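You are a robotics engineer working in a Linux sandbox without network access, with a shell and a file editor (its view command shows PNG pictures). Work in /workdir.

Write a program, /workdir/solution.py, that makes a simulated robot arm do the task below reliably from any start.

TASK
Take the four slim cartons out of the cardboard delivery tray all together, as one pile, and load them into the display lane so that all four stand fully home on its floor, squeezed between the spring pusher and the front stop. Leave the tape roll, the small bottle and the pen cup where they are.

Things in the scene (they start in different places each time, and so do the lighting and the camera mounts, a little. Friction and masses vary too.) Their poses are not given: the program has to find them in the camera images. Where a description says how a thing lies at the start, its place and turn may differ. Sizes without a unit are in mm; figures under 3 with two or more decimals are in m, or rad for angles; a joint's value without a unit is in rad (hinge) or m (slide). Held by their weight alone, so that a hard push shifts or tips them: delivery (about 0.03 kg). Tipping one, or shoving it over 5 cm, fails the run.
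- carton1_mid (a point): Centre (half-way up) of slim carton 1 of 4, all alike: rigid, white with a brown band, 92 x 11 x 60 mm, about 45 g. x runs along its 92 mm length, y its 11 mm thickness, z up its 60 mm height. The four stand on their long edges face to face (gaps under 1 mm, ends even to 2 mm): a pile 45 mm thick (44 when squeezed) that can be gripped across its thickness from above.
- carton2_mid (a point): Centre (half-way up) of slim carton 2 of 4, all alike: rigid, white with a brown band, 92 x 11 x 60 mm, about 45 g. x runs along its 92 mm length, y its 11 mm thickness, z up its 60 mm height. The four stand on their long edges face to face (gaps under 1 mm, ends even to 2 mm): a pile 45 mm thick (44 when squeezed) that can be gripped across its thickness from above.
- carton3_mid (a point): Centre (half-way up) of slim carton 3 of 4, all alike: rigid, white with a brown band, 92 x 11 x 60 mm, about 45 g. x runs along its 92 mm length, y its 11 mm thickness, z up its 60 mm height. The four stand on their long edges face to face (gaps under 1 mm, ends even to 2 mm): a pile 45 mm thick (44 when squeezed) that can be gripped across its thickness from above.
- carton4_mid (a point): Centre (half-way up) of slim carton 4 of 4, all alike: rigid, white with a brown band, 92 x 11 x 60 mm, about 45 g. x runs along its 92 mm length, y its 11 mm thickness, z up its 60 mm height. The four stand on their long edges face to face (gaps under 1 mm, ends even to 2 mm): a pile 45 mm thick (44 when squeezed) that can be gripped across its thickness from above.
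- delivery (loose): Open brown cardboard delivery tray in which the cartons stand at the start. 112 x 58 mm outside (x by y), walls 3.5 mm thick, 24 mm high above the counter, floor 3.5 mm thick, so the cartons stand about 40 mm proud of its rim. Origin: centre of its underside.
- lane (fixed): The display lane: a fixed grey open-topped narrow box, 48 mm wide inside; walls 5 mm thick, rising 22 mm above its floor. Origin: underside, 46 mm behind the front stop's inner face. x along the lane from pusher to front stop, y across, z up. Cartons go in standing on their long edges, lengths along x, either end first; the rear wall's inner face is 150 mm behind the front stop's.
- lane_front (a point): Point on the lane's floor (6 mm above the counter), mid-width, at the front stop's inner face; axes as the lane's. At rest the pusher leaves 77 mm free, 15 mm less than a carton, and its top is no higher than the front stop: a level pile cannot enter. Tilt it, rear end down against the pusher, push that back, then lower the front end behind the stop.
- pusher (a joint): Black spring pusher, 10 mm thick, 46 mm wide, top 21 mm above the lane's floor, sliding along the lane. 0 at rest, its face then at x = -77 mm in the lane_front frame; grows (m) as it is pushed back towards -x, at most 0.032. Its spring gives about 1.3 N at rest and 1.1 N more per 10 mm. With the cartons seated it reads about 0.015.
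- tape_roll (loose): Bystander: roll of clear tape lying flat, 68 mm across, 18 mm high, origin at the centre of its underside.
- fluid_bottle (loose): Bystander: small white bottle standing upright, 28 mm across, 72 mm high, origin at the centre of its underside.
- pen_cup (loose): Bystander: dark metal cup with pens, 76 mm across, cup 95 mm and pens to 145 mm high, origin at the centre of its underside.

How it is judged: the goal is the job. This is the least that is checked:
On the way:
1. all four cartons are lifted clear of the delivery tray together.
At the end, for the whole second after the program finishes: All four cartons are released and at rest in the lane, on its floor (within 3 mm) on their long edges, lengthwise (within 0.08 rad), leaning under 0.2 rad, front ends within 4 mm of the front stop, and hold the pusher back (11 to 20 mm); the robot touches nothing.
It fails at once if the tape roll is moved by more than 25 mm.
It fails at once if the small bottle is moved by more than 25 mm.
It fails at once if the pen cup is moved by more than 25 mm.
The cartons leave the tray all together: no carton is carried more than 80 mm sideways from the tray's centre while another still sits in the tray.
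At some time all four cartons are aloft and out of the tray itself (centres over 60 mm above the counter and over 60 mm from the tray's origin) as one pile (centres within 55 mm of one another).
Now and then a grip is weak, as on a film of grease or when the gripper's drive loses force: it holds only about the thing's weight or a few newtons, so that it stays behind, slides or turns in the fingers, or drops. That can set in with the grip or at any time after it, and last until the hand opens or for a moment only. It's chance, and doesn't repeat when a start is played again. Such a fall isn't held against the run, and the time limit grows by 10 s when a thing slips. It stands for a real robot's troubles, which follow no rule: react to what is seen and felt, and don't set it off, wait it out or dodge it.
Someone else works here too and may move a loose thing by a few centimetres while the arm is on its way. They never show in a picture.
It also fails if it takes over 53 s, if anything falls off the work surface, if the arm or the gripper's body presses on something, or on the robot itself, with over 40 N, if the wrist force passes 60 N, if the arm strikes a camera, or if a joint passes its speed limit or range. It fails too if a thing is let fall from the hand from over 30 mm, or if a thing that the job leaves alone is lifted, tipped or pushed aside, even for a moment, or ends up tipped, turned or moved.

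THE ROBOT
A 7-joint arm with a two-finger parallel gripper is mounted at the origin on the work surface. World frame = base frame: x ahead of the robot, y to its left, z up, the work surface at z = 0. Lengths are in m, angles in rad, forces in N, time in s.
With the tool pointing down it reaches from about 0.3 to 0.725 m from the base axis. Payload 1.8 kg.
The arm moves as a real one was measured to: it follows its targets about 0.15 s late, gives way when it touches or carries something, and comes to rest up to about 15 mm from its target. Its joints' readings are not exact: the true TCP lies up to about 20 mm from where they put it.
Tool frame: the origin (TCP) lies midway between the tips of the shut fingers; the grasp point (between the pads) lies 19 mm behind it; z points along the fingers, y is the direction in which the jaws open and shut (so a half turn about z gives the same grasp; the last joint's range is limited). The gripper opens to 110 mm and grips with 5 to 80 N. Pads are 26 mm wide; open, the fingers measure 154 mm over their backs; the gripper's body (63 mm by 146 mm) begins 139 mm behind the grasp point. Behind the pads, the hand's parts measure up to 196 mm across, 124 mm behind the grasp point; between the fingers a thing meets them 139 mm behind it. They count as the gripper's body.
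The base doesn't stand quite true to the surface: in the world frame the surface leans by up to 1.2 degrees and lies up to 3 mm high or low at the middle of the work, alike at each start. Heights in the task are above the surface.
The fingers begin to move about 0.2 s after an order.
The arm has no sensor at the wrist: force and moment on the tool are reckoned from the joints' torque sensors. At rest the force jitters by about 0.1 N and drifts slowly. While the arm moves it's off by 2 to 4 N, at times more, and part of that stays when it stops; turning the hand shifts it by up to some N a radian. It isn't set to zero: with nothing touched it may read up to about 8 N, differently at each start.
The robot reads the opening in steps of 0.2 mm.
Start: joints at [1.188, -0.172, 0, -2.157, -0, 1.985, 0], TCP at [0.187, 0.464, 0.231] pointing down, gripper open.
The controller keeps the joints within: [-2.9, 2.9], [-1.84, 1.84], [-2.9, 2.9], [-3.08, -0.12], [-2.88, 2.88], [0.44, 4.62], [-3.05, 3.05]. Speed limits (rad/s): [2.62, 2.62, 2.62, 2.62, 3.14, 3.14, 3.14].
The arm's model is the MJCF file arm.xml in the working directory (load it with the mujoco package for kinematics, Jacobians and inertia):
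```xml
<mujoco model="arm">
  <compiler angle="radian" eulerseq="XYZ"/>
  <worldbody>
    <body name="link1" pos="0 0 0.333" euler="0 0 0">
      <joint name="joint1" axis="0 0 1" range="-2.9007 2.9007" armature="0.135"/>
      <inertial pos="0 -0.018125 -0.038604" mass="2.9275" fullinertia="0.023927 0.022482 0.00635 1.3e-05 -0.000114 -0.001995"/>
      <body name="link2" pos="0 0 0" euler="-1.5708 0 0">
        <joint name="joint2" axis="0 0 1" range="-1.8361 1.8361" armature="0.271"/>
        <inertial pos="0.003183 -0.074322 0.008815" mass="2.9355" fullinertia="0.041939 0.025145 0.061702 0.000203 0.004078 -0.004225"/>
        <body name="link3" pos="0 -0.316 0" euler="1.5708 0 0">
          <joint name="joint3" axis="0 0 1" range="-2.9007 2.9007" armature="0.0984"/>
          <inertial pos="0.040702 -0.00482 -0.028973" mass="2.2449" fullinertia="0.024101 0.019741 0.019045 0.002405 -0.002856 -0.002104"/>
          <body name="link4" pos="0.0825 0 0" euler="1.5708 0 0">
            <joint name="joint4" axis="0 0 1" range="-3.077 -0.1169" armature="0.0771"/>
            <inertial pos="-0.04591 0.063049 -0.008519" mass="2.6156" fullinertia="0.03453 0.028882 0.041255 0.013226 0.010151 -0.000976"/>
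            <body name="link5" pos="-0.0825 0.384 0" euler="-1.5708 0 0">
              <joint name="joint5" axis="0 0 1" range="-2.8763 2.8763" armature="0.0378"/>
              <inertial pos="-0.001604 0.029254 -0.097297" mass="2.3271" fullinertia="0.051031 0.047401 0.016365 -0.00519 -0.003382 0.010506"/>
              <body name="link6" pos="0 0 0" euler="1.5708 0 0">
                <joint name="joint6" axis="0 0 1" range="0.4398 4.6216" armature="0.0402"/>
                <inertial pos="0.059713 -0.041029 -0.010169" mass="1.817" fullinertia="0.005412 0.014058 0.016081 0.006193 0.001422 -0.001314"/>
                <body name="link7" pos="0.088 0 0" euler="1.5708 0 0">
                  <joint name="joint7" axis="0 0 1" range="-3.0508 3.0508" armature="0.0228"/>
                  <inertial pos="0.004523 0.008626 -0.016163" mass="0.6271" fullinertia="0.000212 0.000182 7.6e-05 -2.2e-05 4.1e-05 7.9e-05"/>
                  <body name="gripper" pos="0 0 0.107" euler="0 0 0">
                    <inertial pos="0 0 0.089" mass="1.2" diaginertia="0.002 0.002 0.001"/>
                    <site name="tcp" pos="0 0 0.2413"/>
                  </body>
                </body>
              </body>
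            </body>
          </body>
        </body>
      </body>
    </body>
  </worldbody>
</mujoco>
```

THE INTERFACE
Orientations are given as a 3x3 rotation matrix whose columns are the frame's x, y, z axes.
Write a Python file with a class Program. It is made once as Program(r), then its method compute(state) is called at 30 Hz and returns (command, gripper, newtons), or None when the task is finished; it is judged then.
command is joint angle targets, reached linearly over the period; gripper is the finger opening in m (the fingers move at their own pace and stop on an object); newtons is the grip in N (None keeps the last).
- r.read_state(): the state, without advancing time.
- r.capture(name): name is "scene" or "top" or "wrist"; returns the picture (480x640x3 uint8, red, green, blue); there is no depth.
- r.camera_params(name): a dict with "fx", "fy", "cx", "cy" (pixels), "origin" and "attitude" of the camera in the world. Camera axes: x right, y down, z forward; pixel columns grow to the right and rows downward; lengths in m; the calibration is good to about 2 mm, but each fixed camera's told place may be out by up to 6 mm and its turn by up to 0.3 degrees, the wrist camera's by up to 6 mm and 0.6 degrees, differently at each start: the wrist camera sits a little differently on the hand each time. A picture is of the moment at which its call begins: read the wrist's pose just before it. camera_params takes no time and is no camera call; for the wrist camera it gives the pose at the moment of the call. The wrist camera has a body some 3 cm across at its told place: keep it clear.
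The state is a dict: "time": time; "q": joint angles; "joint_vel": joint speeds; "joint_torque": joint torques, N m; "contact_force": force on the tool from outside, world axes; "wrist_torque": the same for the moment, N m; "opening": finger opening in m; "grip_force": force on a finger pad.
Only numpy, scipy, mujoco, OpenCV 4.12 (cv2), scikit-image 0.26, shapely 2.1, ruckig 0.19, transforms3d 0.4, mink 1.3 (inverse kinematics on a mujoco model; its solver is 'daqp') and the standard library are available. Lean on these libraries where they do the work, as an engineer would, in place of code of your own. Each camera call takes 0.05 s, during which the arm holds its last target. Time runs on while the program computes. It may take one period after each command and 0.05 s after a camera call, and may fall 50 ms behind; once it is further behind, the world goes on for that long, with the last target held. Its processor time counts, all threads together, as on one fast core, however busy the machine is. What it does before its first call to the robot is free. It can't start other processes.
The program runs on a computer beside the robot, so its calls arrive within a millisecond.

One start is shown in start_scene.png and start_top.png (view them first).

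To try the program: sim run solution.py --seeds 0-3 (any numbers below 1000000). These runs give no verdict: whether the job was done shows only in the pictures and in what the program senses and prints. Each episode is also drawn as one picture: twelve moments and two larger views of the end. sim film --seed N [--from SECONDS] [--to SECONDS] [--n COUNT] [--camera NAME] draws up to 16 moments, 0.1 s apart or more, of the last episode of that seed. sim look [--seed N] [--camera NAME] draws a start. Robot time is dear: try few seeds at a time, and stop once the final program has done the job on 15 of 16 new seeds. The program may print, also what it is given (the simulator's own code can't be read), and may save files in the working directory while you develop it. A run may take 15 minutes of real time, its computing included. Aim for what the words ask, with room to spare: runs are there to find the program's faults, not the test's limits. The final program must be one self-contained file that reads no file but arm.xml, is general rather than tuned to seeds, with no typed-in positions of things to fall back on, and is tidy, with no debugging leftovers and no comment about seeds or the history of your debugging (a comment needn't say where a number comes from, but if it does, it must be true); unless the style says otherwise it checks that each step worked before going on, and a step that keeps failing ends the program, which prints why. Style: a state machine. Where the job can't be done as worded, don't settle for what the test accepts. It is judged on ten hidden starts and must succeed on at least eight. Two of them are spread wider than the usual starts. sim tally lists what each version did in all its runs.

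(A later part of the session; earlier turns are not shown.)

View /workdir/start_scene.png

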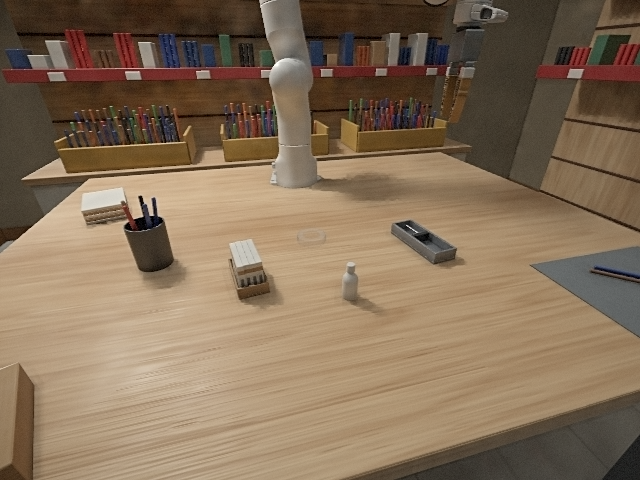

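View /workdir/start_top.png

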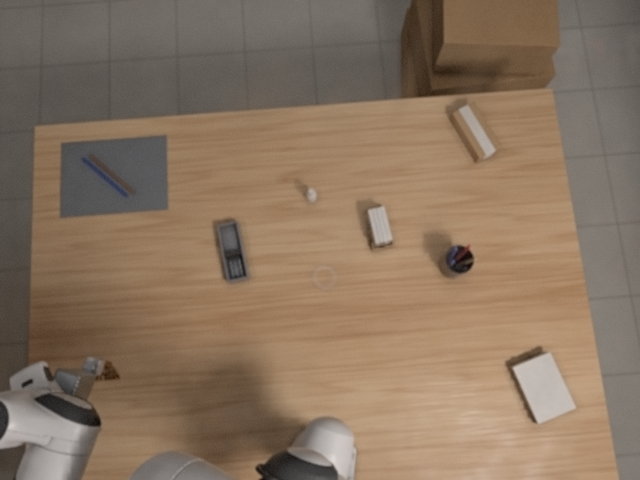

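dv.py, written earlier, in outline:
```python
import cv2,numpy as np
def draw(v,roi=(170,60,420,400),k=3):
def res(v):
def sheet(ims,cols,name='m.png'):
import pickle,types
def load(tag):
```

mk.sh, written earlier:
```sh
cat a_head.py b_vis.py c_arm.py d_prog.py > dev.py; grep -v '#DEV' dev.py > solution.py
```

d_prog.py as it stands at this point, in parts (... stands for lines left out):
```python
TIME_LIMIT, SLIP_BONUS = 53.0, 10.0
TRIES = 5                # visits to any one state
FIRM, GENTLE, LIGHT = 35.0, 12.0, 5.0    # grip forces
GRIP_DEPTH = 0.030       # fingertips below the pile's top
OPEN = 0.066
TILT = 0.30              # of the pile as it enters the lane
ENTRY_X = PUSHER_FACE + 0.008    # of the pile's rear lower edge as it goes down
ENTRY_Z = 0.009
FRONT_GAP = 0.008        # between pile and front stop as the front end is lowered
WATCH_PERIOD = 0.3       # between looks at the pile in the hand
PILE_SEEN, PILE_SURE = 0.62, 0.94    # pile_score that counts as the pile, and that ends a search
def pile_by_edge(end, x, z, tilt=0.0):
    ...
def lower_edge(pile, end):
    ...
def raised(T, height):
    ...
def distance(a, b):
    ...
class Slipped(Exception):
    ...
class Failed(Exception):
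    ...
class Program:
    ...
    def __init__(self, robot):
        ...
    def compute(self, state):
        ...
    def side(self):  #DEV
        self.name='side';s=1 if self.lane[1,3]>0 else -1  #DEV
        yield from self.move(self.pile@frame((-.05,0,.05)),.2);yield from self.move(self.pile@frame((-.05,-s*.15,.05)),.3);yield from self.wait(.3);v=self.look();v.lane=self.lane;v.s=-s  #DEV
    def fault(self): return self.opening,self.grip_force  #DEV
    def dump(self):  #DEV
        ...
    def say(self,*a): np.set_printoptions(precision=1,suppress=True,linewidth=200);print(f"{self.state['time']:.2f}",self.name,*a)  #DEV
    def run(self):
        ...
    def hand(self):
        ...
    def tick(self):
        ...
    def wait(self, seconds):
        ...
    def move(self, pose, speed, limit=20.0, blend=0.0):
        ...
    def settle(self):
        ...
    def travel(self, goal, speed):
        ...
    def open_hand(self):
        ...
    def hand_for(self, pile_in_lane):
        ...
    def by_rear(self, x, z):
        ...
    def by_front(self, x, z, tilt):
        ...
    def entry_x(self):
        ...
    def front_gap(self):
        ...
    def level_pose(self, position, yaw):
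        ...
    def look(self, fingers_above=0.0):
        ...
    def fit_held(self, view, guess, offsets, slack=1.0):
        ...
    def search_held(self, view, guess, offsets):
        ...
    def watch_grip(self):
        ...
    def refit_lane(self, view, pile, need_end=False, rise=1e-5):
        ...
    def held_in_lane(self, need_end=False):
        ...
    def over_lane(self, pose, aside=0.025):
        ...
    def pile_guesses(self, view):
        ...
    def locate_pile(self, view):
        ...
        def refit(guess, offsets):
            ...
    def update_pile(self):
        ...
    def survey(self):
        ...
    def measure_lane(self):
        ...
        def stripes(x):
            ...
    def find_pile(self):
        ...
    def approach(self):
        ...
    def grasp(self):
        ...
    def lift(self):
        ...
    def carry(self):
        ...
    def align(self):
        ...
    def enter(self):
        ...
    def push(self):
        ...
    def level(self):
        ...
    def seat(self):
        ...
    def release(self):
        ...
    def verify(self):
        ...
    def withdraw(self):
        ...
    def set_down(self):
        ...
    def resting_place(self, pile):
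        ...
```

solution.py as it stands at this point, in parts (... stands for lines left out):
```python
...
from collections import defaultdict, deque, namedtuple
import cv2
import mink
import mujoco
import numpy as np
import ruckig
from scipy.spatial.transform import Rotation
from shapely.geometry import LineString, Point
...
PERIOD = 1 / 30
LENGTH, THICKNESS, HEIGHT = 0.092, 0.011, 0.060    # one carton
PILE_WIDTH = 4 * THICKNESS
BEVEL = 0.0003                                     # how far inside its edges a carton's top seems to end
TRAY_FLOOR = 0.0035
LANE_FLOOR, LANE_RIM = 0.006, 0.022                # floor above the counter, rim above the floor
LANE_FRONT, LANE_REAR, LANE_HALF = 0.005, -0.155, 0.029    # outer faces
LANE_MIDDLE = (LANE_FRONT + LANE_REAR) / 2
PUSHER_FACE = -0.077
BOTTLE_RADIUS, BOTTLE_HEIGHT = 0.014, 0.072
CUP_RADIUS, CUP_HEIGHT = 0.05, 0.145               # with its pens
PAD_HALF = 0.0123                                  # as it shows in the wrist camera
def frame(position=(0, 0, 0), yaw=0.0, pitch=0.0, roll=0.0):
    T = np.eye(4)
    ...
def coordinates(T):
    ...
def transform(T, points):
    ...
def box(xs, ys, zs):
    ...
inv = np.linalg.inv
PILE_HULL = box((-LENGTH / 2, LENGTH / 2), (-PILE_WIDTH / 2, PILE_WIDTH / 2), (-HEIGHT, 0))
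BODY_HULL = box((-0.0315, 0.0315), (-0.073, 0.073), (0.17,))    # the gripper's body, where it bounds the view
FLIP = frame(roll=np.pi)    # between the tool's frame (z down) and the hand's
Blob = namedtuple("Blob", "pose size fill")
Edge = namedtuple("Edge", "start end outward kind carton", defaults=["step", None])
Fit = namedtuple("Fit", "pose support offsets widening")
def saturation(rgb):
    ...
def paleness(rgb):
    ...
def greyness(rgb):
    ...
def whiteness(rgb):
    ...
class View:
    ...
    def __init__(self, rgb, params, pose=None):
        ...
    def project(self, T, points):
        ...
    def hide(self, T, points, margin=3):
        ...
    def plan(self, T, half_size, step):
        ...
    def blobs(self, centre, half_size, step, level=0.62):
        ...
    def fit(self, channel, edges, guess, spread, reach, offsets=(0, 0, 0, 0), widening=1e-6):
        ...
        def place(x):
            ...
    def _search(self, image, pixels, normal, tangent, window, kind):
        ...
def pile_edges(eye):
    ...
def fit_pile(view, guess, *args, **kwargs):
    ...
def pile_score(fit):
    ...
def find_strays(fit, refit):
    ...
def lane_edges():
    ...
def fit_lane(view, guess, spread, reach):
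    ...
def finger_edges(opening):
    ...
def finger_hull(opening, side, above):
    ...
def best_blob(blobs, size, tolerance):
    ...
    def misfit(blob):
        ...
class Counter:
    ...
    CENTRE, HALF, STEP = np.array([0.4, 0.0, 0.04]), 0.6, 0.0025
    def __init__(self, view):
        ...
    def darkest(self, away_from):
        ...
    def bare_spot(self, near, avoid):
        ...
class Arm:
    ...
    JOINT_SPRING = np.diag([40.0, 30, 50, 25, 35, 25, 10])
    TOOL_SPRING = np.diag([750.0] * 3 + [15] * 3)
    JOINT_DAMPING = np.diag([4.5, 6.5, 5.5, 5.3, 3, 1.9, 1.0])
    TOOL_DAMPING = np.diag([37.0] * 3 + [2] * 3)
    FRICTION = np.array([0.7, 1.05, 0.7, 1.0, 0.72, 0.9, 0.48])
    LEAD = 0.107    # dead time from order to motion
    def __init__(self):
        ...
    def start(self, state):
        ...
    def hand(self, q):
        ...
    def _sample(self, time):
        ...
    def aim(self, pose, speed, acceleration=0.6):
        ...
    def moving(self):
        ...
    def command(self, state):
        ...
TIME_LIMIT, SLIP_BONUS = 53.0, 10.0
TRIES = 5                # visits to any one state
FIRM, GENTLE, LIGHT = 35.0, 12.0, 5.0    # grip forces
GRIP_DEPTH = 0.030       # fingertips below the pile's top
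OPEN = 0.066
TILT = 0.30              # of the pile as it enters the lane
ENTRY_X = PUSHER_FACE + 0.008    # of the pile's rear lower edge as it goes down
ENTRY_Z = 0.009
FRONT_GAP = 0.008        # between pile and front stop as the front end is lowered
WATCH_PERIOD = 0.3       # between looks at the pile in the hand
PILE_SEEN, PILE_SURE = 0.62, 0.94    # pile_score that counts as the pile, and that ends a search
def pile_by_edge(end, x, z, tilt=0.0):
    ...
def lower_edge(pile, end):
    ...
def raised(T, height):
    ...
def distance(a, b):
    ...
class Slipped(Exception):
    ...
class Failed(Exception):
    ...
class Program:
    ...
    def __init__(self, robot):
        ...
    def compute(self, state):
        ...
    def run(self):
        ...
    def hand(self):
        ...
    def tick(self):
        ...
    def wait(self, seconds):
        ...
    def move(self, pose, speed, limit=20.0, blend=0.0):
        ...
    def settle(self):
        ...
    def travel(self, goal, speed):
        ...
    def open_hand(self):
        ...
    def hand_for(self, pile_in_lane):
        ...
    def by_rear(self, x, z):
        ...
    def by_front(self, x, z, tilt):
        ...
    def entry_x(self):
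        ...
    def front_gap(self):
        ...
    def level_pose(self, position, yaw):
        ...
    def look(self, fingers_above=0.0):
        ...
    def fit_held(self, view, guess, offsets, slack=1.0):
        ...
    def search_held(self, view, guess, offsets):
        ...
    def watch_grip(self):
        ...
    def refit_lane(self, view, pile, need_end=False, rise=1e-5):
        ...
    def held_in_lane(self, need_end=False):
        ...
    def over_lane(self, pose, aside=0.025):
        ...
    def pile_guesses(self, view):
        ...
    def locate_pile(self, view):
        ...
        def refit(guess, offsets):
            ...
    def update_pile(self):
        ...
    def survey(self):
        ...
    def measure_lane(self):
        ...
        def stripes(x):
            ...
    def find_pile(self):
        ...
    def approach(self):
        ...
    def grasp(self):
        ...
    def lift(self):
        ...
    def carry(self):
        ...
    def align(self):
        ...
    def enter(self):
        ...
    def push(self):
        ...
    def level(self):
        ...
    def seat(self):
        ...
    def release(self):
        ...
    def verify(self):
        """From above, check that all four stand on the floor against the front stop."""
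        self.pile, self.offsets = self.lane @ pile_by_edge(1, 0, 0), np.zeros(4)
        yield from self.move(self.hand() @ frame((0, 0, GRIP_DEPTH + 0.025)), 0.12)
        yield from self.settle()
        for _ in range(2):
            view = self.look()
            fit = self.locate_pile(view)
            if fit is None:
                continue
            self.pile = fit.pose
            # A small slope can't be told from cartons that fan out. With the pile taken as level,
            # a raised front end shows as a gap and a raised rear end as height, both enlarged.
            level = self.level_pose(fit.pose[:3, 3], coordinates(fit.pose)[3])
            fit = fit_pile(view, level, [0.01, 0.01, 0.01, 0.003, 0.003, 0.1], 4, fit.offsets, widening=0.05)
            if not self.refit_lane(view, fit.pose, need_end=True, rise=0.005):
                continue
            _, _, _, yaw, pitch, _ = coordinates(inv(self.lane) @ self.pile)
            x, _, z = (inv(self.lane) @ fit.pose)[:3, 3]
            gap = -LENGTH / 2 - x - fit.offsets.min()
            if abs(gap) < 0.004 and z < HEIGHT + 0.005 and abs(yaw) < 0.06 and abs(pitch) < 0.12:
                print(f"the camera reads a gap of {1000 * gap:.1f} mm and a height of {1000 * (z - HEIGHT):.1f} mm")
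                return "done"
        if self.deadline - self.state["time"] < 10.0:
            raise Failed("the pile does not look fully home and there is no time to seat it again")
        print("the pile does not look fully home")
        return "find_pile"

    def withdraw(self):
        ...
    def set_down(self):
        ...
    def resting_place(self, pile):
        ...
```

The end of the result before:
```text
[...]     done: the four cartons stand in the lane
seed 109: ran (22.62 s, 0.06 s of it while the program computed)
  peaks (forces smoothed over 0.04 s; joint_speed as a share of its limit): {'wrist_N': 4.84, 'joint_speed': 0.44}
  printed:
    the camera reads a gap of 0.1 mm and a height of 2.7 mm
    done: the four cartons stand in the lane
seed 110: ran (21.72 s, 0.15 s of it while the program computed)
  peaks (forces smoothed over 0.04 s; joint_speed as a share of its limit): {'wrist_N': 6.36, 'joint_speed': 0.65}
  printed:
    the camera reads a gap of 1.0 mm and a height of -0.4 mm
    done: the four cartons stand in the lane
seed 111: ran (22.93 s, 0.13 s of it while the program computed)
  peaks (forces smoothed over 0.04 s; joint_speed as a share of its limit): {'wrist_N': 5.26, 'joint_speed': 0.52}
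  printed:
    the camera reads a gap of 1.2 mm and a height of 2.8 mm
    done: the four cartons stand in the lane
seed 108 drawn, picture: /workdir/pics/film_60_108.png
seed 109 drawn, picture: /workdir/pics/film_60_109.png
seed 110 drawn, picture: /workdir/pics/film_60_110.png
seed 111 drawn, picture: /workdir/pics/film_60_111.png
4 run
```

```bash
cd /workdir && sim run solution.py --seeds 112-117 | grep -v drawn
```

```text
seed 112: ran (22.76 s, 0.16 s of it while the program computed)
  peaks (forces smoothed over 0.04 s; joint_speed as a share of its limit): {'wrist_N': 4.87, 'joint_speed': 0.45}
  printed:
    the camera reads a gap of 1.7 mm and a height of 0.9 mm
    done: the four cartons stand in the lane
seed 113: ran (23.69 s, 0.06 s of it while the program computed)
  peaks (forces smoothed over 0.04 s; joint_speed as a share of its limit): {'wrist_N': 5.45, 'joint_speed': 0.6}
  printed:
    the camera reads a gap of 0.7 mm and a height of 3.8 mm
    done: the four cartons stand in the lane
seed 114: ran (24.02 s, 0.06 s of it while the program computed)
  peaks (forces smoothed over 0.04 s; joint_speed as a share of its limit): {'wrist_N': 6.11, 'joint_speed': 0.44}
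  printed:
    the camera reads a gap of 1.6 mm and a height of 0.6 mm
    done: the four cartons stand in the lane
seed 115: ran (30.24 s, 0.11 s of it while the program computed)
  peaks (forces smoothed over 0.04 s; joint_speed as a share of its limit): {'wrist_N': 7.14, 'joint_speed': 0.4}
  printed:
    the pile does not look fully home
    the camera reads a gap of 2.0 mm and a height of 4.3 mm
    done: the four cartons stand in the lane
seed 116: ran (24.57 s, 0.08 s of it while the program computed)
  peaks (forces smoothed over 0.04 s; joint_speed as a share of its limit): {'wrist_N': 6.67, 'joint_speed': 0.54}
  printed:
    the camera reads a gap of -0.0 mm and a height of 3.2 mm
    done: the four cartons stand in the lane
seed 117: ran (32.18 s, 1.25 s of it while the program computed)
  peaks (forces smoothed over 0.04 s; joint_speed as a share of its limit): {'wrist_N': 10.31, 'joint_speed': 0.46}
  printed:
    the pile does not look fully home
    the camera reads a gap of 1.8 mm and a height of 1.5 mm
    done: the four cartons stand in the lane
6 run
```

```bash
cd /workdir && python - <<'E'
s=open('dev.py').read()
s=s.replace("SIDE=0","SIDE=1").replace("if abs(gap) < 0.004 and z < HEIGHT + 0.005 and abs(yaw) < 0.06 and abs(pitch) < 0.12:","if True:")
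a=s.index("        yield from self.move(self.pile@frame((-.05,0,.05)),.2)");b=s.index("    def fault(self)")
s=s[:a]+'''        P=self.lane@frame((-.046,0,.06))
        for y in (.02,.08,.15,-.04,-.11):
            yield from self.move(P@frame((-.02,y,.04)),.3);yield from self.wait(.3);v=self.look();v.lane=self.lane
'''+s[b:]
open('sv.py','w').write(s)
E
rm d/v_* d/run_*; sim run sv.py --seeds 115,117 2>&1 | cut -c1-220 | tee o.txt
```

```text
seed 115: ran (28.52 s, 0.06 s of it while the program computed)
  peaks (forces smoothed over 0.04 s; joint_speed as a share of its limit): {'wrist_N': 4.95, 'joint_speed': 0.4}
  printed:
    tag 600_221
    0.03 survey [ 5.6  0.7 -5.9 -0.7 -1.5  0.7] [1.  1.  0.9 1.  1.  0.9]
    1.87 measure_lane [617.4 222.6  13.8 216.7 -14.4  -6.2] [1. 1. 1. 1.]
    4.15 find_pile locate [ 4.7 -7.5  6.3] 1.0 0.018 [ 554.6 -241.4   77.7  -90.9  -15.9   -2.3] [1. 1. 1. 1. 1. 1. 1. 1. 1. 1. 1. 1. 1.] [-0.1 -0.6  0.8 -0.1]
    5.53 approach locate [-1.2  1.2 -3.5] 0.99 0.022 [ 553.3 -240.2   74.1  -88.7  -17.2   -1.7] [1.  0.9 1.  1.  1.  1.  1.  1.  1.  1.  1.  1.  1. ] [-0.4 -0.8  1.   0.2]
    7.61 grasp held [-2.2  0.5 29.5  0.1  1.6 -0.1] [0.8 0.1 1.  1.  1.  1.  1.  1.  1.  1.  1.  1.  1. ] [-0.3 -0.7  0.7  0.3] 0.042098 34.98992661014199
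    10.69 carry lane [-0.9  3.1  0.   2.1  0.   0. ] [ 1.  1.  1. nan]
    10.69 carry    rel [ -25.    -2.7   63.2   -4.3 -303.6    0.7] [-0.7  4.6 -2. ]
    11.93 align    rel [  20.     1.1   55.8    3.2 -297.1   -0.8] [-1.7  3.4 -2. ]
    12.43 align    rel [  19.3    0.4   55.     2.1 -298.8    0.1] [-1.6  3.2 -1.9]
    13.59 enter    rel [  21.     0.5   36.4    0.1 -303.4    1. ] [-0.7  4.2 -0.8]
    14.94 push    rel [  -6.5   -0.3   39.2   -0.5 -306.9    1.1] [ 3.3  5.  -1.5]
    15.97 level    rel [  -6.8    1.1   25.3    2.1 -181.     0.5] [4.8 4.5 0.7]
    18.54 seat blocked [-1.3  0.7  5.7  2.6 -0.7  1. ]
    18.54 seat    rel [-6.1  0.8 -0.2  3.5 -0.7  1. ] [1.5 3.1 3.5]
    21.16 verify locate [ 3.4 -0.2  6.6] 0.96 -0.011 [572.5 212.6  79.7 218.2 -10.2  -7.2] [1.  1.  1.  1.  1.  1.  1.  1.  1.  1.  1.  1.  0.8] [-0.  -0.1  0.1  0. ]
    21.16 verify FINAL [-3.  10.9  4.   4.2] [-0.1 -0.1  0.1  0. ] worst watch [2.2 5.1]
    the camera reads a gap of -3.0 mm and a height of 10.9 mm
    done: the four cartons stand in the lane
seed 117: ran (29.91 s, 0.66 s of it while the program computed)
  peaks (forces smoothed over 0.04 s; joint_speed as a share of its limit): {'wrist_N': 5.91, 'joint_speed': 0.46}
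  printed:
    tag 585_-176
    0.03 survey [ 5.  -0.3 -5.3 -2.   0.6 -1.9] [1.  1.  0.8 1.  1.  0.9]
    2.63 measure_lane [ 602.9 -192.6   16.8 -104.5  -14.9   -8.8] [1. 1. 1. 1.]
    4.82 find_pile locate [11.2 -7.2  1. ] 1.0 0.021 [ 633.8  210.    75.3 -265.4  -16.6   -5.9] [1. 1. 1. 1. 1. 1. 1. 1. 1. 1. 1. 1. 1.] [ 0.2  0.7 -0.3 -0.6]
    5.83 approach locate [-0.8 -0.1 -2.7] 0.97 0.025 [ 633.   209.8   72.6 -263.7  -17.7   -5.5] [1.  1.  1.  1.  1.  1.  1.  1.  1.  1.  1.  0.6 1. ] [ 0.2  0.8 -0.3 -0.7]
    7.90 grasp held [-2.1 -0.5 29.5 -1.2 -0.9  0.1] [1. 1. 1. 1. 1. 1. 1. 1. 1. 1. 1. 1. 1.] [ 0.1  1.  -0.4 -0.7] 0.041904 34.99627387839679
    12.35 carry lane [-0.6  0.4  0.  -0.9 -0.  -0. ] [ 1.  1.  1. nan]
    12.35 carry    rel [ -26.2   -0.5   61.1    0.7 -297.5    0.8] [-7.4 -0.3 -3.8]
    13.67 align    rel [  19.2   -0.8   55.8   -2.9 -297.9    0.4] [-7.6  0.  -3.2]
    14.80 enter    rel [  19.8   -0.8   35.7    0.1 -301.7   -1. ] [-8.1  1.  -4.8]
    16.15 push    rel [  -5.8    0.2   38.9    2.5 -306.2   -1.2] [-4.   1.1 -4.1]
    17.18 level    rel [  -6.8   -0.8   25.9   -4.6 -182.2   -1.8] [-3.6  0.7 -2. ]
    19.75 seat blocked [-0.8 -0.3  6.  -0.4 -1.4 -1.5]
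    19.75 seat    rel [-6.6 -0.6  0.  -1.8 -1.4 -1.5] [-5.3  1.1  2. ]
    22.40 verify locate [ 2.3 -1.3  5.8] 0.94 -0.004 [ 557.3 -186.9   81.8 -107.1  -28.2   -8.7] [1.  1.  1.  1.  1.  1.  1.  1.  1.  1.  1.  0.8 0.4] [ 0.1  0.  -0.1 -0. ]
    22.40 verify FINAL [ -0.8   5.8  -3.9 -13.2] [ 0.  -0.  -0.1  0.1] worst watch [ 1.8 13.5]
    the camera reads a gap of -0.8 mm and a height of 5.8 mm
    done: the four cartons stand in the lane
seed 115 drawn, picture: /workdir/pics/film_68_115.png
seed 117 drawn, picture: /workdir/pics/film_68_117.png
2 run
```

```bash
cd /workdir && cat > tri.py <<'E'
exec(open('a_head.py').read()+open('b_vis.py').read())
from dv import *
import sys
np.set_printoptions(precision=1,suppress=True,linewidth=200)
o=[]
for tag in sys.argv[1:]:
    S,V=load(tag)
    print(tag)
    z=[(s[1]['time'],s[1]['contact_force'][2],s[1]['q']) for s in S if s[0] in('seat','release')]
    import mujoco
    m=mujoco.MjModel.from_xml_path('arm.xml');d=mujoco.MjData(m)
    def Z(q): d.qpos[:]=q;mujoco.mj_kinematics(m,d);return d.site_xpos[0][2]*1e3
    print(' z',np.array([Z(a[2]) for a in z[::2]]));print(' F',np.array([a[1] for a in z[::2]]))
    lane=V[-1][2].lane
    for n,st,w in V:
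        if n not in('verify','side'):continue
        v=View(w.rgb,dict(fx=w.K[0,0],fy=w.K[1,1],cx=w.K[0,2],cy=w.K[1,2]),w.pose)
        v.hide(w.hand,BODY_HULL,8)
        for s in(1,-1):v.hide(w.hand,finger_hull(st['opening'],s,0),2)
        g=lane@frame((-.046,0,.06))
        f=max((fit_pile(v,g@frame((0,y,0)),[.01,.01,1e-5,1e-5,1e-5,.1],5,widening=.05) for y in(-.004,0,.004)),key=pile_score)
        v.hide(f.pose,PILE_HULL)
        l=fit_lane(v,lane,[.004,.004,1e-5,1e-5,1e-5,.004],8)
        eye=(inv(f.pose)@w.pose)[:3,3]
        print(n,'tan %.2f'%(eye[1]/eye[2]),coordinates(inv(l.pose)@f.pose)*1e3,round(pile_score(f),2),round(f.widening,3),l.support,'lane',(inv(lane)@l.pose)[:2,3]*1e3)
        c=v.project(g,[(0,0,-.02)])[0].astype(int);x0=np.clip(c[0]-75,0,490);y0=np.clip(c[1]-100,0,280)
        o.append(draw(v,(x0,y0,x0+150,y0+200),2))
sheet(o,6)
E
python tri.py 600_221 585_-176
```

View /workdir/m.png

```text
600_221
 z [49.8 49.8 49.8 49.5 48.4 47.5 46.7 45.8 43.9 43.3 43.3 43.3 43.3 43.2 43.2 43.2 43.2 43.2 43.2 43.2 42.  39.9 38.7 38.5]
 F [-0.9 -0.8 -0.5 -0.4 -0.5 -0.6 -0.6 -0.3 -0.6  1.1  2.4  2.4  2.9  4.5  4.4  4.3  5.2  4.9  4.8  5.   1.  -0.6 -0.6 -0.1]
verify tan -0.09 [-48.7   0.3  60.    4.   -0.   -0. ] 0.7 0.03 [1.  1.  1.  0.8] lane [ 1.1 -0. ]
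side tan -0.01 [-46.3  -0.5  60.   -0.5  -0.   -0. ] 0.7 0.035 [1.  0.9 1.  1. ] lane [1.5 1.1]
side tan 0.22 [-46.2  -0.5  60.   -2.3  -0.    0. ] 0.7 0.036 [ 1. nan  1. nan] lane [1.3 0.9]
side tan 0.48 [-46.3  -1.4  60.   -8.5   0.   -0. ] 0.7 0.028 [ 1.  1.  1. nan] lane [0.6 1.9]
side tan -0.24 [-46.1   1.3  60.    4.   -0.   -0. ] 0.7 0.036 [1. 1. 1. 1.] lane [ 1.7 -0.9]
side tan -0.50 [-46.4  -0.1  60.   12.2  -0.   -0. ] 0.7 0.028 [nan nan  1. nan] lane [ 1.9 -0. ]
585_-176
 z [52.7 52.7 52.6 52.4 51.2 50.3 49.5 48.6 46.8 46.4 46.4 46.4 46.4 46.3 46.4 46.3 46.3 46.3 46.3 46.2 45.  43.  41.7 41.2]
 F [-2.7 -2.8 -2.3 -2.2 -2.1 -2.  -2.  -1.7 -1.   0.2  0.8  0.9  1.   3.   2.3  3.2  3.6  4.1  3.5  3.8 -1.5 -1.4 -1.3 -1. ]
verify tan -0.08 [-45.9   0.2  60.   -2.8   0.    0. ] 0.79 0.021 [1. 1. 1. 1.] lane [-0.3  0. ]
side tan 0.01 [-46.2   0.3  60.   -3.4   0.    0. ] 0.82 0.025 [1. 1. 1. 1.] lane [-0.3 -0.3]
side tan 0.22 [-46.1   0.3  60.   -7.7  -0.    0. ] 0.7 0.033 [ 1. nan  1. nan] lane [-0.1  0.8]
side tan 0.48 [-46.2  -0.9  60.  -10.1   0.   -0. ] 0.7 0.032 [ 1.  1.  1. nan] lane [0.1 2.6]
side tan -0.23 [-46.1   1.3  60.    1.2   0.   -0. ] 0.85 0.024 [1. 1. 1. 1.] lane [-0.4 -2.7]
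side tan -0.49 [-45.8  -3.   60.    1.1  -0.   -0. ] 0.7 -0.001 [nan nan  1. nan] lane [-1.2 -0. ]
```

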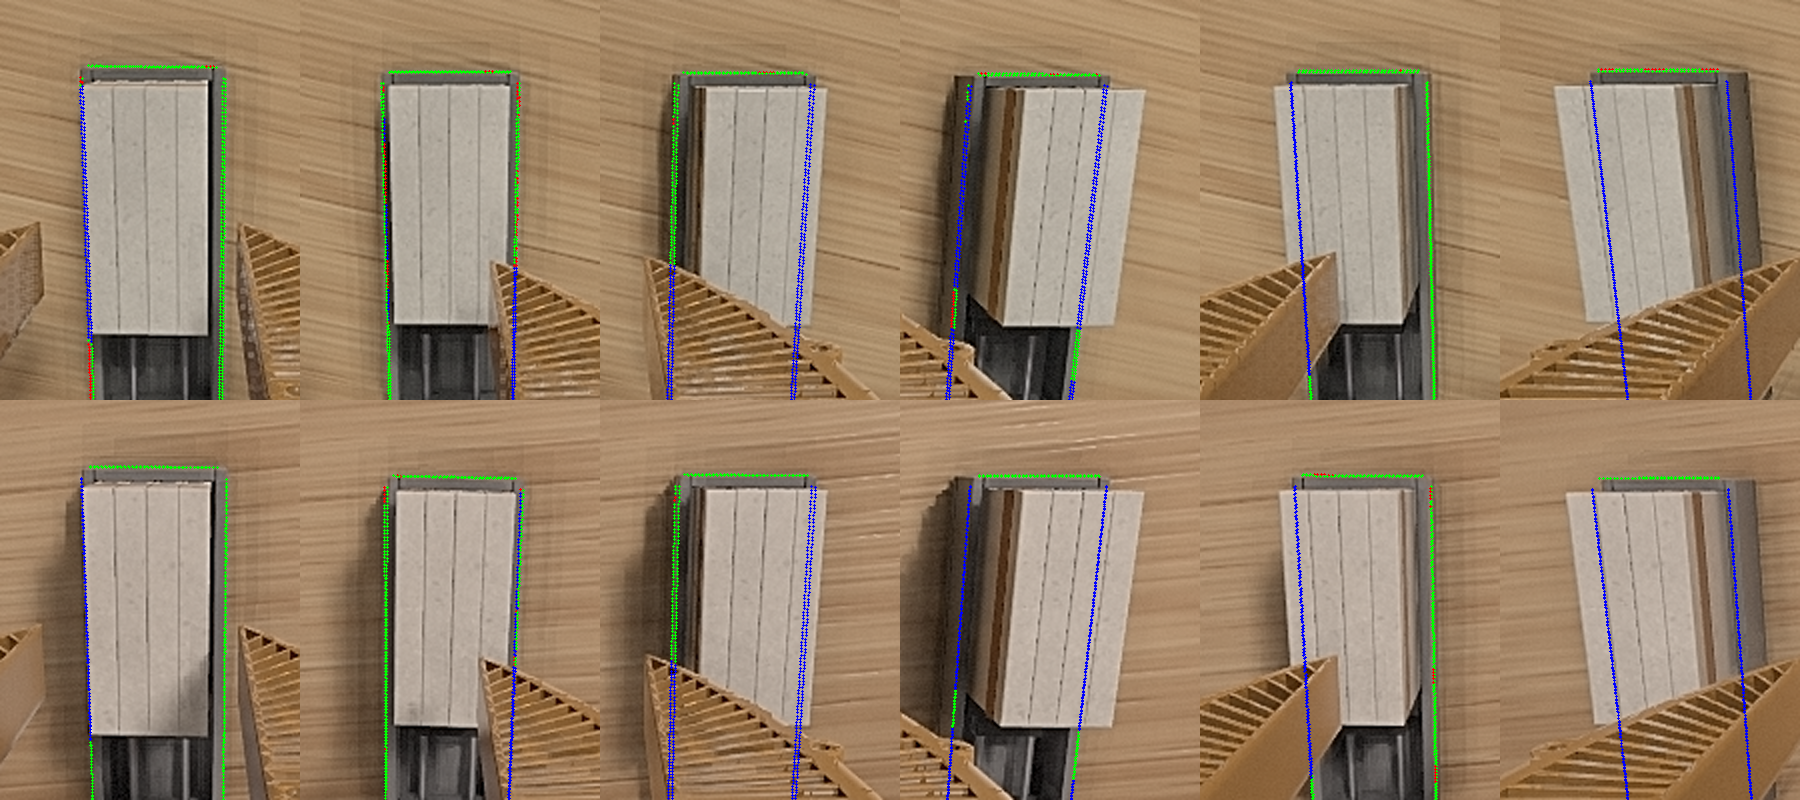

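```bash
cd /workdir && cat > vt.py <<'E'
exec(open('a_head.py').read()+open('b_vis.py').read())
from dv import *
import sys
np.set_printoptions(precision=1,suppress=True,linewidth=200)
o=[]
for tag in sys.argv[1:]:
    S,V=load(tag);lane=V[-1][2].lane
    for n,st,w in [v for v in V if v[0] in('verify','side')][:2]:
        v=View(w.rgb,dict(fx=w.K[0,0],fy=w.K[1,1],cx=w.K[0,2],cy=w.K[1,2]),w.pose)
        v.hide(w.hand,BODY_HULL,8)
        for s in(1,-1):v.hide(w.hand,finger_hull(st['opening'],s,0),2)
        print(tag,'eye',(inv(lane)@w.pose)[:3,3]*1e3,'hand',(inv(lane)@w.hand)[:3,3]*1e3)
        g=lane@frame((-.046,0,.06))
        f=fit_pile(v,g,[.01,.01,.01,.003,.003,.1],6,widening=.05)
        c=v.project(g,[(0,0,0)])[0].astype(int)
        o.append(draw(v,(c[0]-45,c[1]-95,c[0]+45,c[1]+95),5))
        v.hide(f.pose,PILE_HULL)
        for r in(1e-5,.005):
            l=fit_lane(v,lane,[.004,.004,r,1e-5,1e-5,.004],16);print('  ',r,(inv(lane)@l.pose)[:3,3]*1e3,coordinates(inv(l.pose)@f.pose)*1e3,round(f.widening,3),l.support)
sheet(o,4)
E
python vt.py 600_221 585_-176
```

View /workdir/m.png

```text
600_221 eye [ 13.2 -22.4 309.6] hand [-55.8   0.9  83.4]
   1e-05 [ 0. -0.  0.] [-43.   -0.7  70.8   3.7  -0.1  -0.3] -0.014 [1. 1. 1. 1.]
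   0.005 [-0. -0. -0.] [-42.9  -0.7  70.9   3.6  -0.1  -0.3] -0.014 [ 1.  1. nan  1.]
600_221 eye [ -0.9  -3.2 327. ] hand [-68.8  19.5 100.5]
   1e-05 [ 1.5 -0.1  0. ] [-46.3   0.2  66.3   7.2  -0.1   0. ] 0.011 [1. 1. 1. 1.]
   0.005 [1.6 0.3 2.3] [-46.4  -0.   64.    3.7  -0.1   0. ] 0.011 [1. 1. 1. 1.]
585_-176 eye [ 12.4 -19.9 305.4] hand [-57.7   1.4  80. ]
   1e-05 [0.2 0.  0. ] [-45.3  -0.2  65.7  -2.8  -0.2   0. ] -0.003 [1. 1. 1. 1.]
   0.005 [-0.  0.  0.] [-45.1  -0.2  65.7  -2.8  -0.2   0. ] -0.003 [1. 1. 1. 1.]
585_-176 eye [  2.2   3.2 326.2] hand [-67.1  24.2 100.5]
   1e-05 [-0.3 -0.3  0. ] [-46.1   0.3  63.2  -3.9  -0.1   0. ] 0.012 [1. 1. 1. 1.]
   0.005 [-0.2 -0.6  0.2] [-46.1   0.5  63.   -0.9  -0.1   0. ] 0.012 [1. 1. 1. 1.]
```

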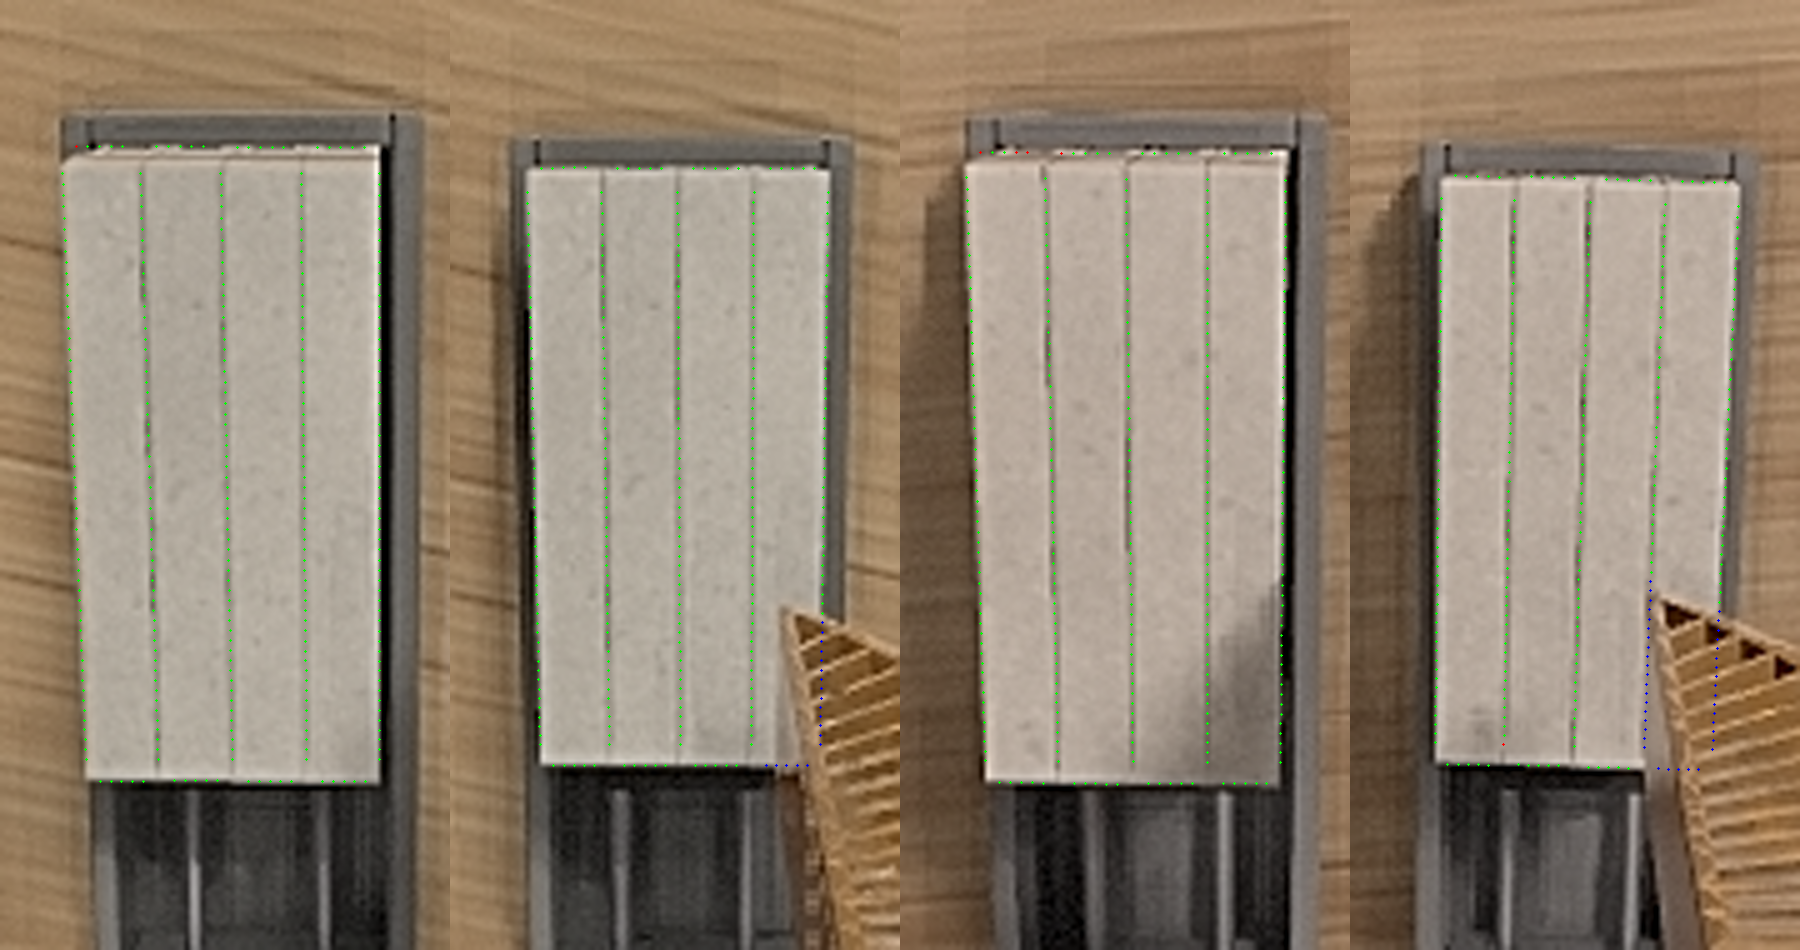

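```bash
cd /workdir && python - <<'E'
p='d_prog.py';s=open(p).read()
s=s.replace('''        """From above, check that all four stand on the floor against the front stop."""''','''        """Check that all four stand against the front stop, with the camera just behind their front
        ends. It reads the gap well from there; the height, felt while seating, only to a few mm."""''')
s=s.replace('''        yield from self.move(self.hand() @ frame((0, 0, GRIP_DEPTH + 0.025)), 0.12)
''','''        camera = inv(self.lane) @ self.hand() @ self.mount
        yield from self.move(self.hand() @ frame((-0.006 - camera[0, 3], 0, GRIP_DEPTH + 0.025)), 0.12)
''')
s=s.replace("a raised front end shows as a gap and a raised rear end as height, both enlarged.","a raised front end shows as a gap and a raised rear end as an overlap and as height.")
s=s.replace("if abs(gap) < 0.004 and z < HEIGHT + 0.005 and","if -0.002 < gap < 0.003 and z < HEIGHT + 0.006 and")
open(p,'w').write(s)
E
sh mk.sh; awk 'length>120' solution.py; sim run solution.py --seeds 200-204 | grep -v drawn
```

```text
seed 200: ran (23.22 s, 0.32 s of it while the program computed)
  peaks (forces smoothed over 0.04 s; joint_speed as a share of its limit): {'wrist_N': 5.23, 'joint_speed': 0.46}
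  printed:
    the camera reads a gap of 0.5 mm and a height of 3.5 mm
    done: the four cartons stand in the lane
seed 201: ran (23.97 s, 0.06 s of it while the program computed)
  peaks (forces smoothed over 0.04 s; joint_speed as a share of its limit): {'wrist_N': 5.72, 'joint_speed': 0.46}
  printed:
    the camera reads a gap of 0.9 mm and a height of 4.2 mm
    done: the four cartons stand in the lane
seed 202: ran (24.66 s, 0.06 s of it while the program computed)
  peaks (forces smoothed over 0.04 s; joint_speed as a share of its limit): {'wrist_N': 5.89, 'joint_speed': 0.45}
  printed:
    the camera reads a gap of 0.9 mm and a height of 3.7 mm
    done: the four cartons stand in the lane
seed 203: ran (24.87 s, 0.22 s of it while the program computed)
  peaks (forces smoothed over 0.04 s; joint_speed as a share of its limit): {'wrist_N': 5.0, 'joint_speed': 0.44}
  printed:
    the camera reads a gap of 0.8 mm and a height of 3.0 mm
    done: the four cartons stand in the lane
seed 204: ran (24.17 s)
  peaks (forces smoothed over 0.04 s; joint_speed as a share of its limit): {'wrist_N': 5.27, 'joint_speed': 0.44}
  printed:
    the camera reads a gap of 0.1 mm and a height of 2.3 mm
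    done: the four cartons stand in the lane
5 run
```

```bash
cd /workdir && python - <<'E'
s=open('dev.py').read()
s=s.replace("SIDE=0","SIDE=1")
a=s.index("        self.name='side'");b=s.index("    def fault(self)")
s=s[:a]+'''        self.name='side';H=self.hand();P=self.level_pose(self.pile[:3,3],coordinates(self.pile)[3])
        self.opening=.021;yield from self.wait(.7)
        yield from self.move(P@frame((0,0,.006)),.08);yield from self.settle()
        yield from self.move(P@frame((0,0,-.02)),.008,limit=15.);self.say('F',self.state['contact_force'])
        yield from self.move(P@frame((0,0,.02)),.08);self.opening=OPEN
        yield from self.move(H,.08);yield from self.settle();yield from self.wait(.5)
        self.name='verify';global SIDE;SIDE=0
        view=self.look();fit=self.locate_pile(view)
        level = self.level_pose(fit.pose[:3, 3], coordinates(fit.pose)[3])
        fit = fit_pile(view, level, [0.01, 0.01, 0.01, 0.003, 0.003, 0.1], 4, fit.offsets, widening=0.05)
        self.refit_lane(view, fit.pose, need_end=True, rise=0.005);self.say('AFTER',(inv(self.lane)@fit.pose)[:3,3]*1e3+[46,0,-60],fit.offsets*1e3)
'''+s[b:]
s=s.replace("SIDE=1  #DEV\n","SIDE=1\n")
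open('sv.py','w').write(s)
E
sim run sv.py --seeds 201 2>&1 | cut -c1-220 | tee o.txt | tail -12; t=$(grep tag o.txt | awk '{print $2}'); python - $t <<'E'
import sys,mujoco
from dv import *
np.set_printoptions(precision=1,suppress=True,linewidth=200)
S,V=load(sys.argv[1]);m=mujoco.MjModel.from_xml_path('arm.xml');d=mujoco.MjData(m)
def Z(q): d.qpos[:]=q;mujoco.mj_kinematics(m,d);return d.site_xpos[0][2]*1e3
for n in('seat','side'):
  a=[s[1] for s in S if s[0]==n][::3]
  print(n,np.array([Z(s['q']) for s in a]));print(np.array([s['contact_force'][2] for s in a]))
E
```

```text
    19.82 seat blocked [-0.7 -0.6  6.3 -1.7 -2.  -2.1]
    19.82 seat    rel [-6.2 -0.9  0.4 -1.9 -2.  -2.1] [3.7 1.9 5. ]
    22.50 verify locate [ 0.8 -1.5  3.7] 1.0 0.011 [ 554.8 -161.1   79.2   47.8  -29.7   -9.2] [1. 1. 1. 1. 1. 1. 1. 1. 1. 1. 1. 1. 1.] [-0.  0.  0. -0.]
    22.50 verify FINAL [  0.8   3.8  -2.9 -27.6] [-0.1  0.   0.1  0. ] worst watch [3.6 2.3]
    the camera reads a gap of 0.8 mm and a height of 3.8 mm
    26.52 side blocked [ 0.7 -0.3 16.4 -1.1 -4.7 -1.3]
    26.52 side F [-6.2  2.7 15.5]
    29.25 verify locate [ 0.  -0.1  0.6] 1.0 0.012 [ 554.8 -161.2   79.8   46.9  -43.2   -9.3] [1. 1. 1. 1. 1. 1. 1. 1. 1. 1. 1. 1. 1.] [ 0.1 -0.  -0.  -0.1]
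    29.25 verify AFTER [-0.7 -0.3  3.9] [ 0. -0. -0.  0.]
    done: the four cartons stand in the lane
seed 201 drawn, picture: /workdir/pics/film_74_201.png
1 run
seat [51.5 51.5 51.2 49.6 48.4 47. ]
[-0.   0.   0.8  1.   0.6  0.8]
side [94.7 94.7 94.7 94.8 94.9 94.9 94.9 95.1 95.2 95.2 94.4 92.5 89.9 87.4 85.8 85.2 85.2 85.2 85.  84.8 84.5 83.7 82.9 82.  81.4 80.6 79.7 79.  78.2 77.4 76.8 76.7 76.6 76.4 76.3 76.1 76.  75.9 75.8
 75.6 75.5 75.4 75.5 75.8 76.3 78.6 83.3 87.5 90.2 92.2 94.1 95.8 96.7 96.3 95.8 95.5 94.9 94.1 93.7 93.6 93.5 93.6 93.7 93.8 93.9 94.  94. ]
[ 0.7  0.8  0.6  0.5  0.6  0.7  0.7  0.6  0.6  0.8  1.   0.9  0.2  0.1  0.   0.3 -0.1 -0.1 -0.1 -0.3  0.   0.1  0.1  0.  -0.1  0.  -0.4 -0.   0.2  0.   0.7  1.4  2.5  4.   5.1  6.7  8.4 10.4 12.3
 14.2 16.2 18.3 17.6 12.9  6.9 -0.1  0.6  0.7  0.3 -0.3  0.  -0.6  0.   0.3  0.3  0.9  1.   0.8  0.8  0.9  1.2  1.   0.9  1.1  1.1  1.2  1.2]
```

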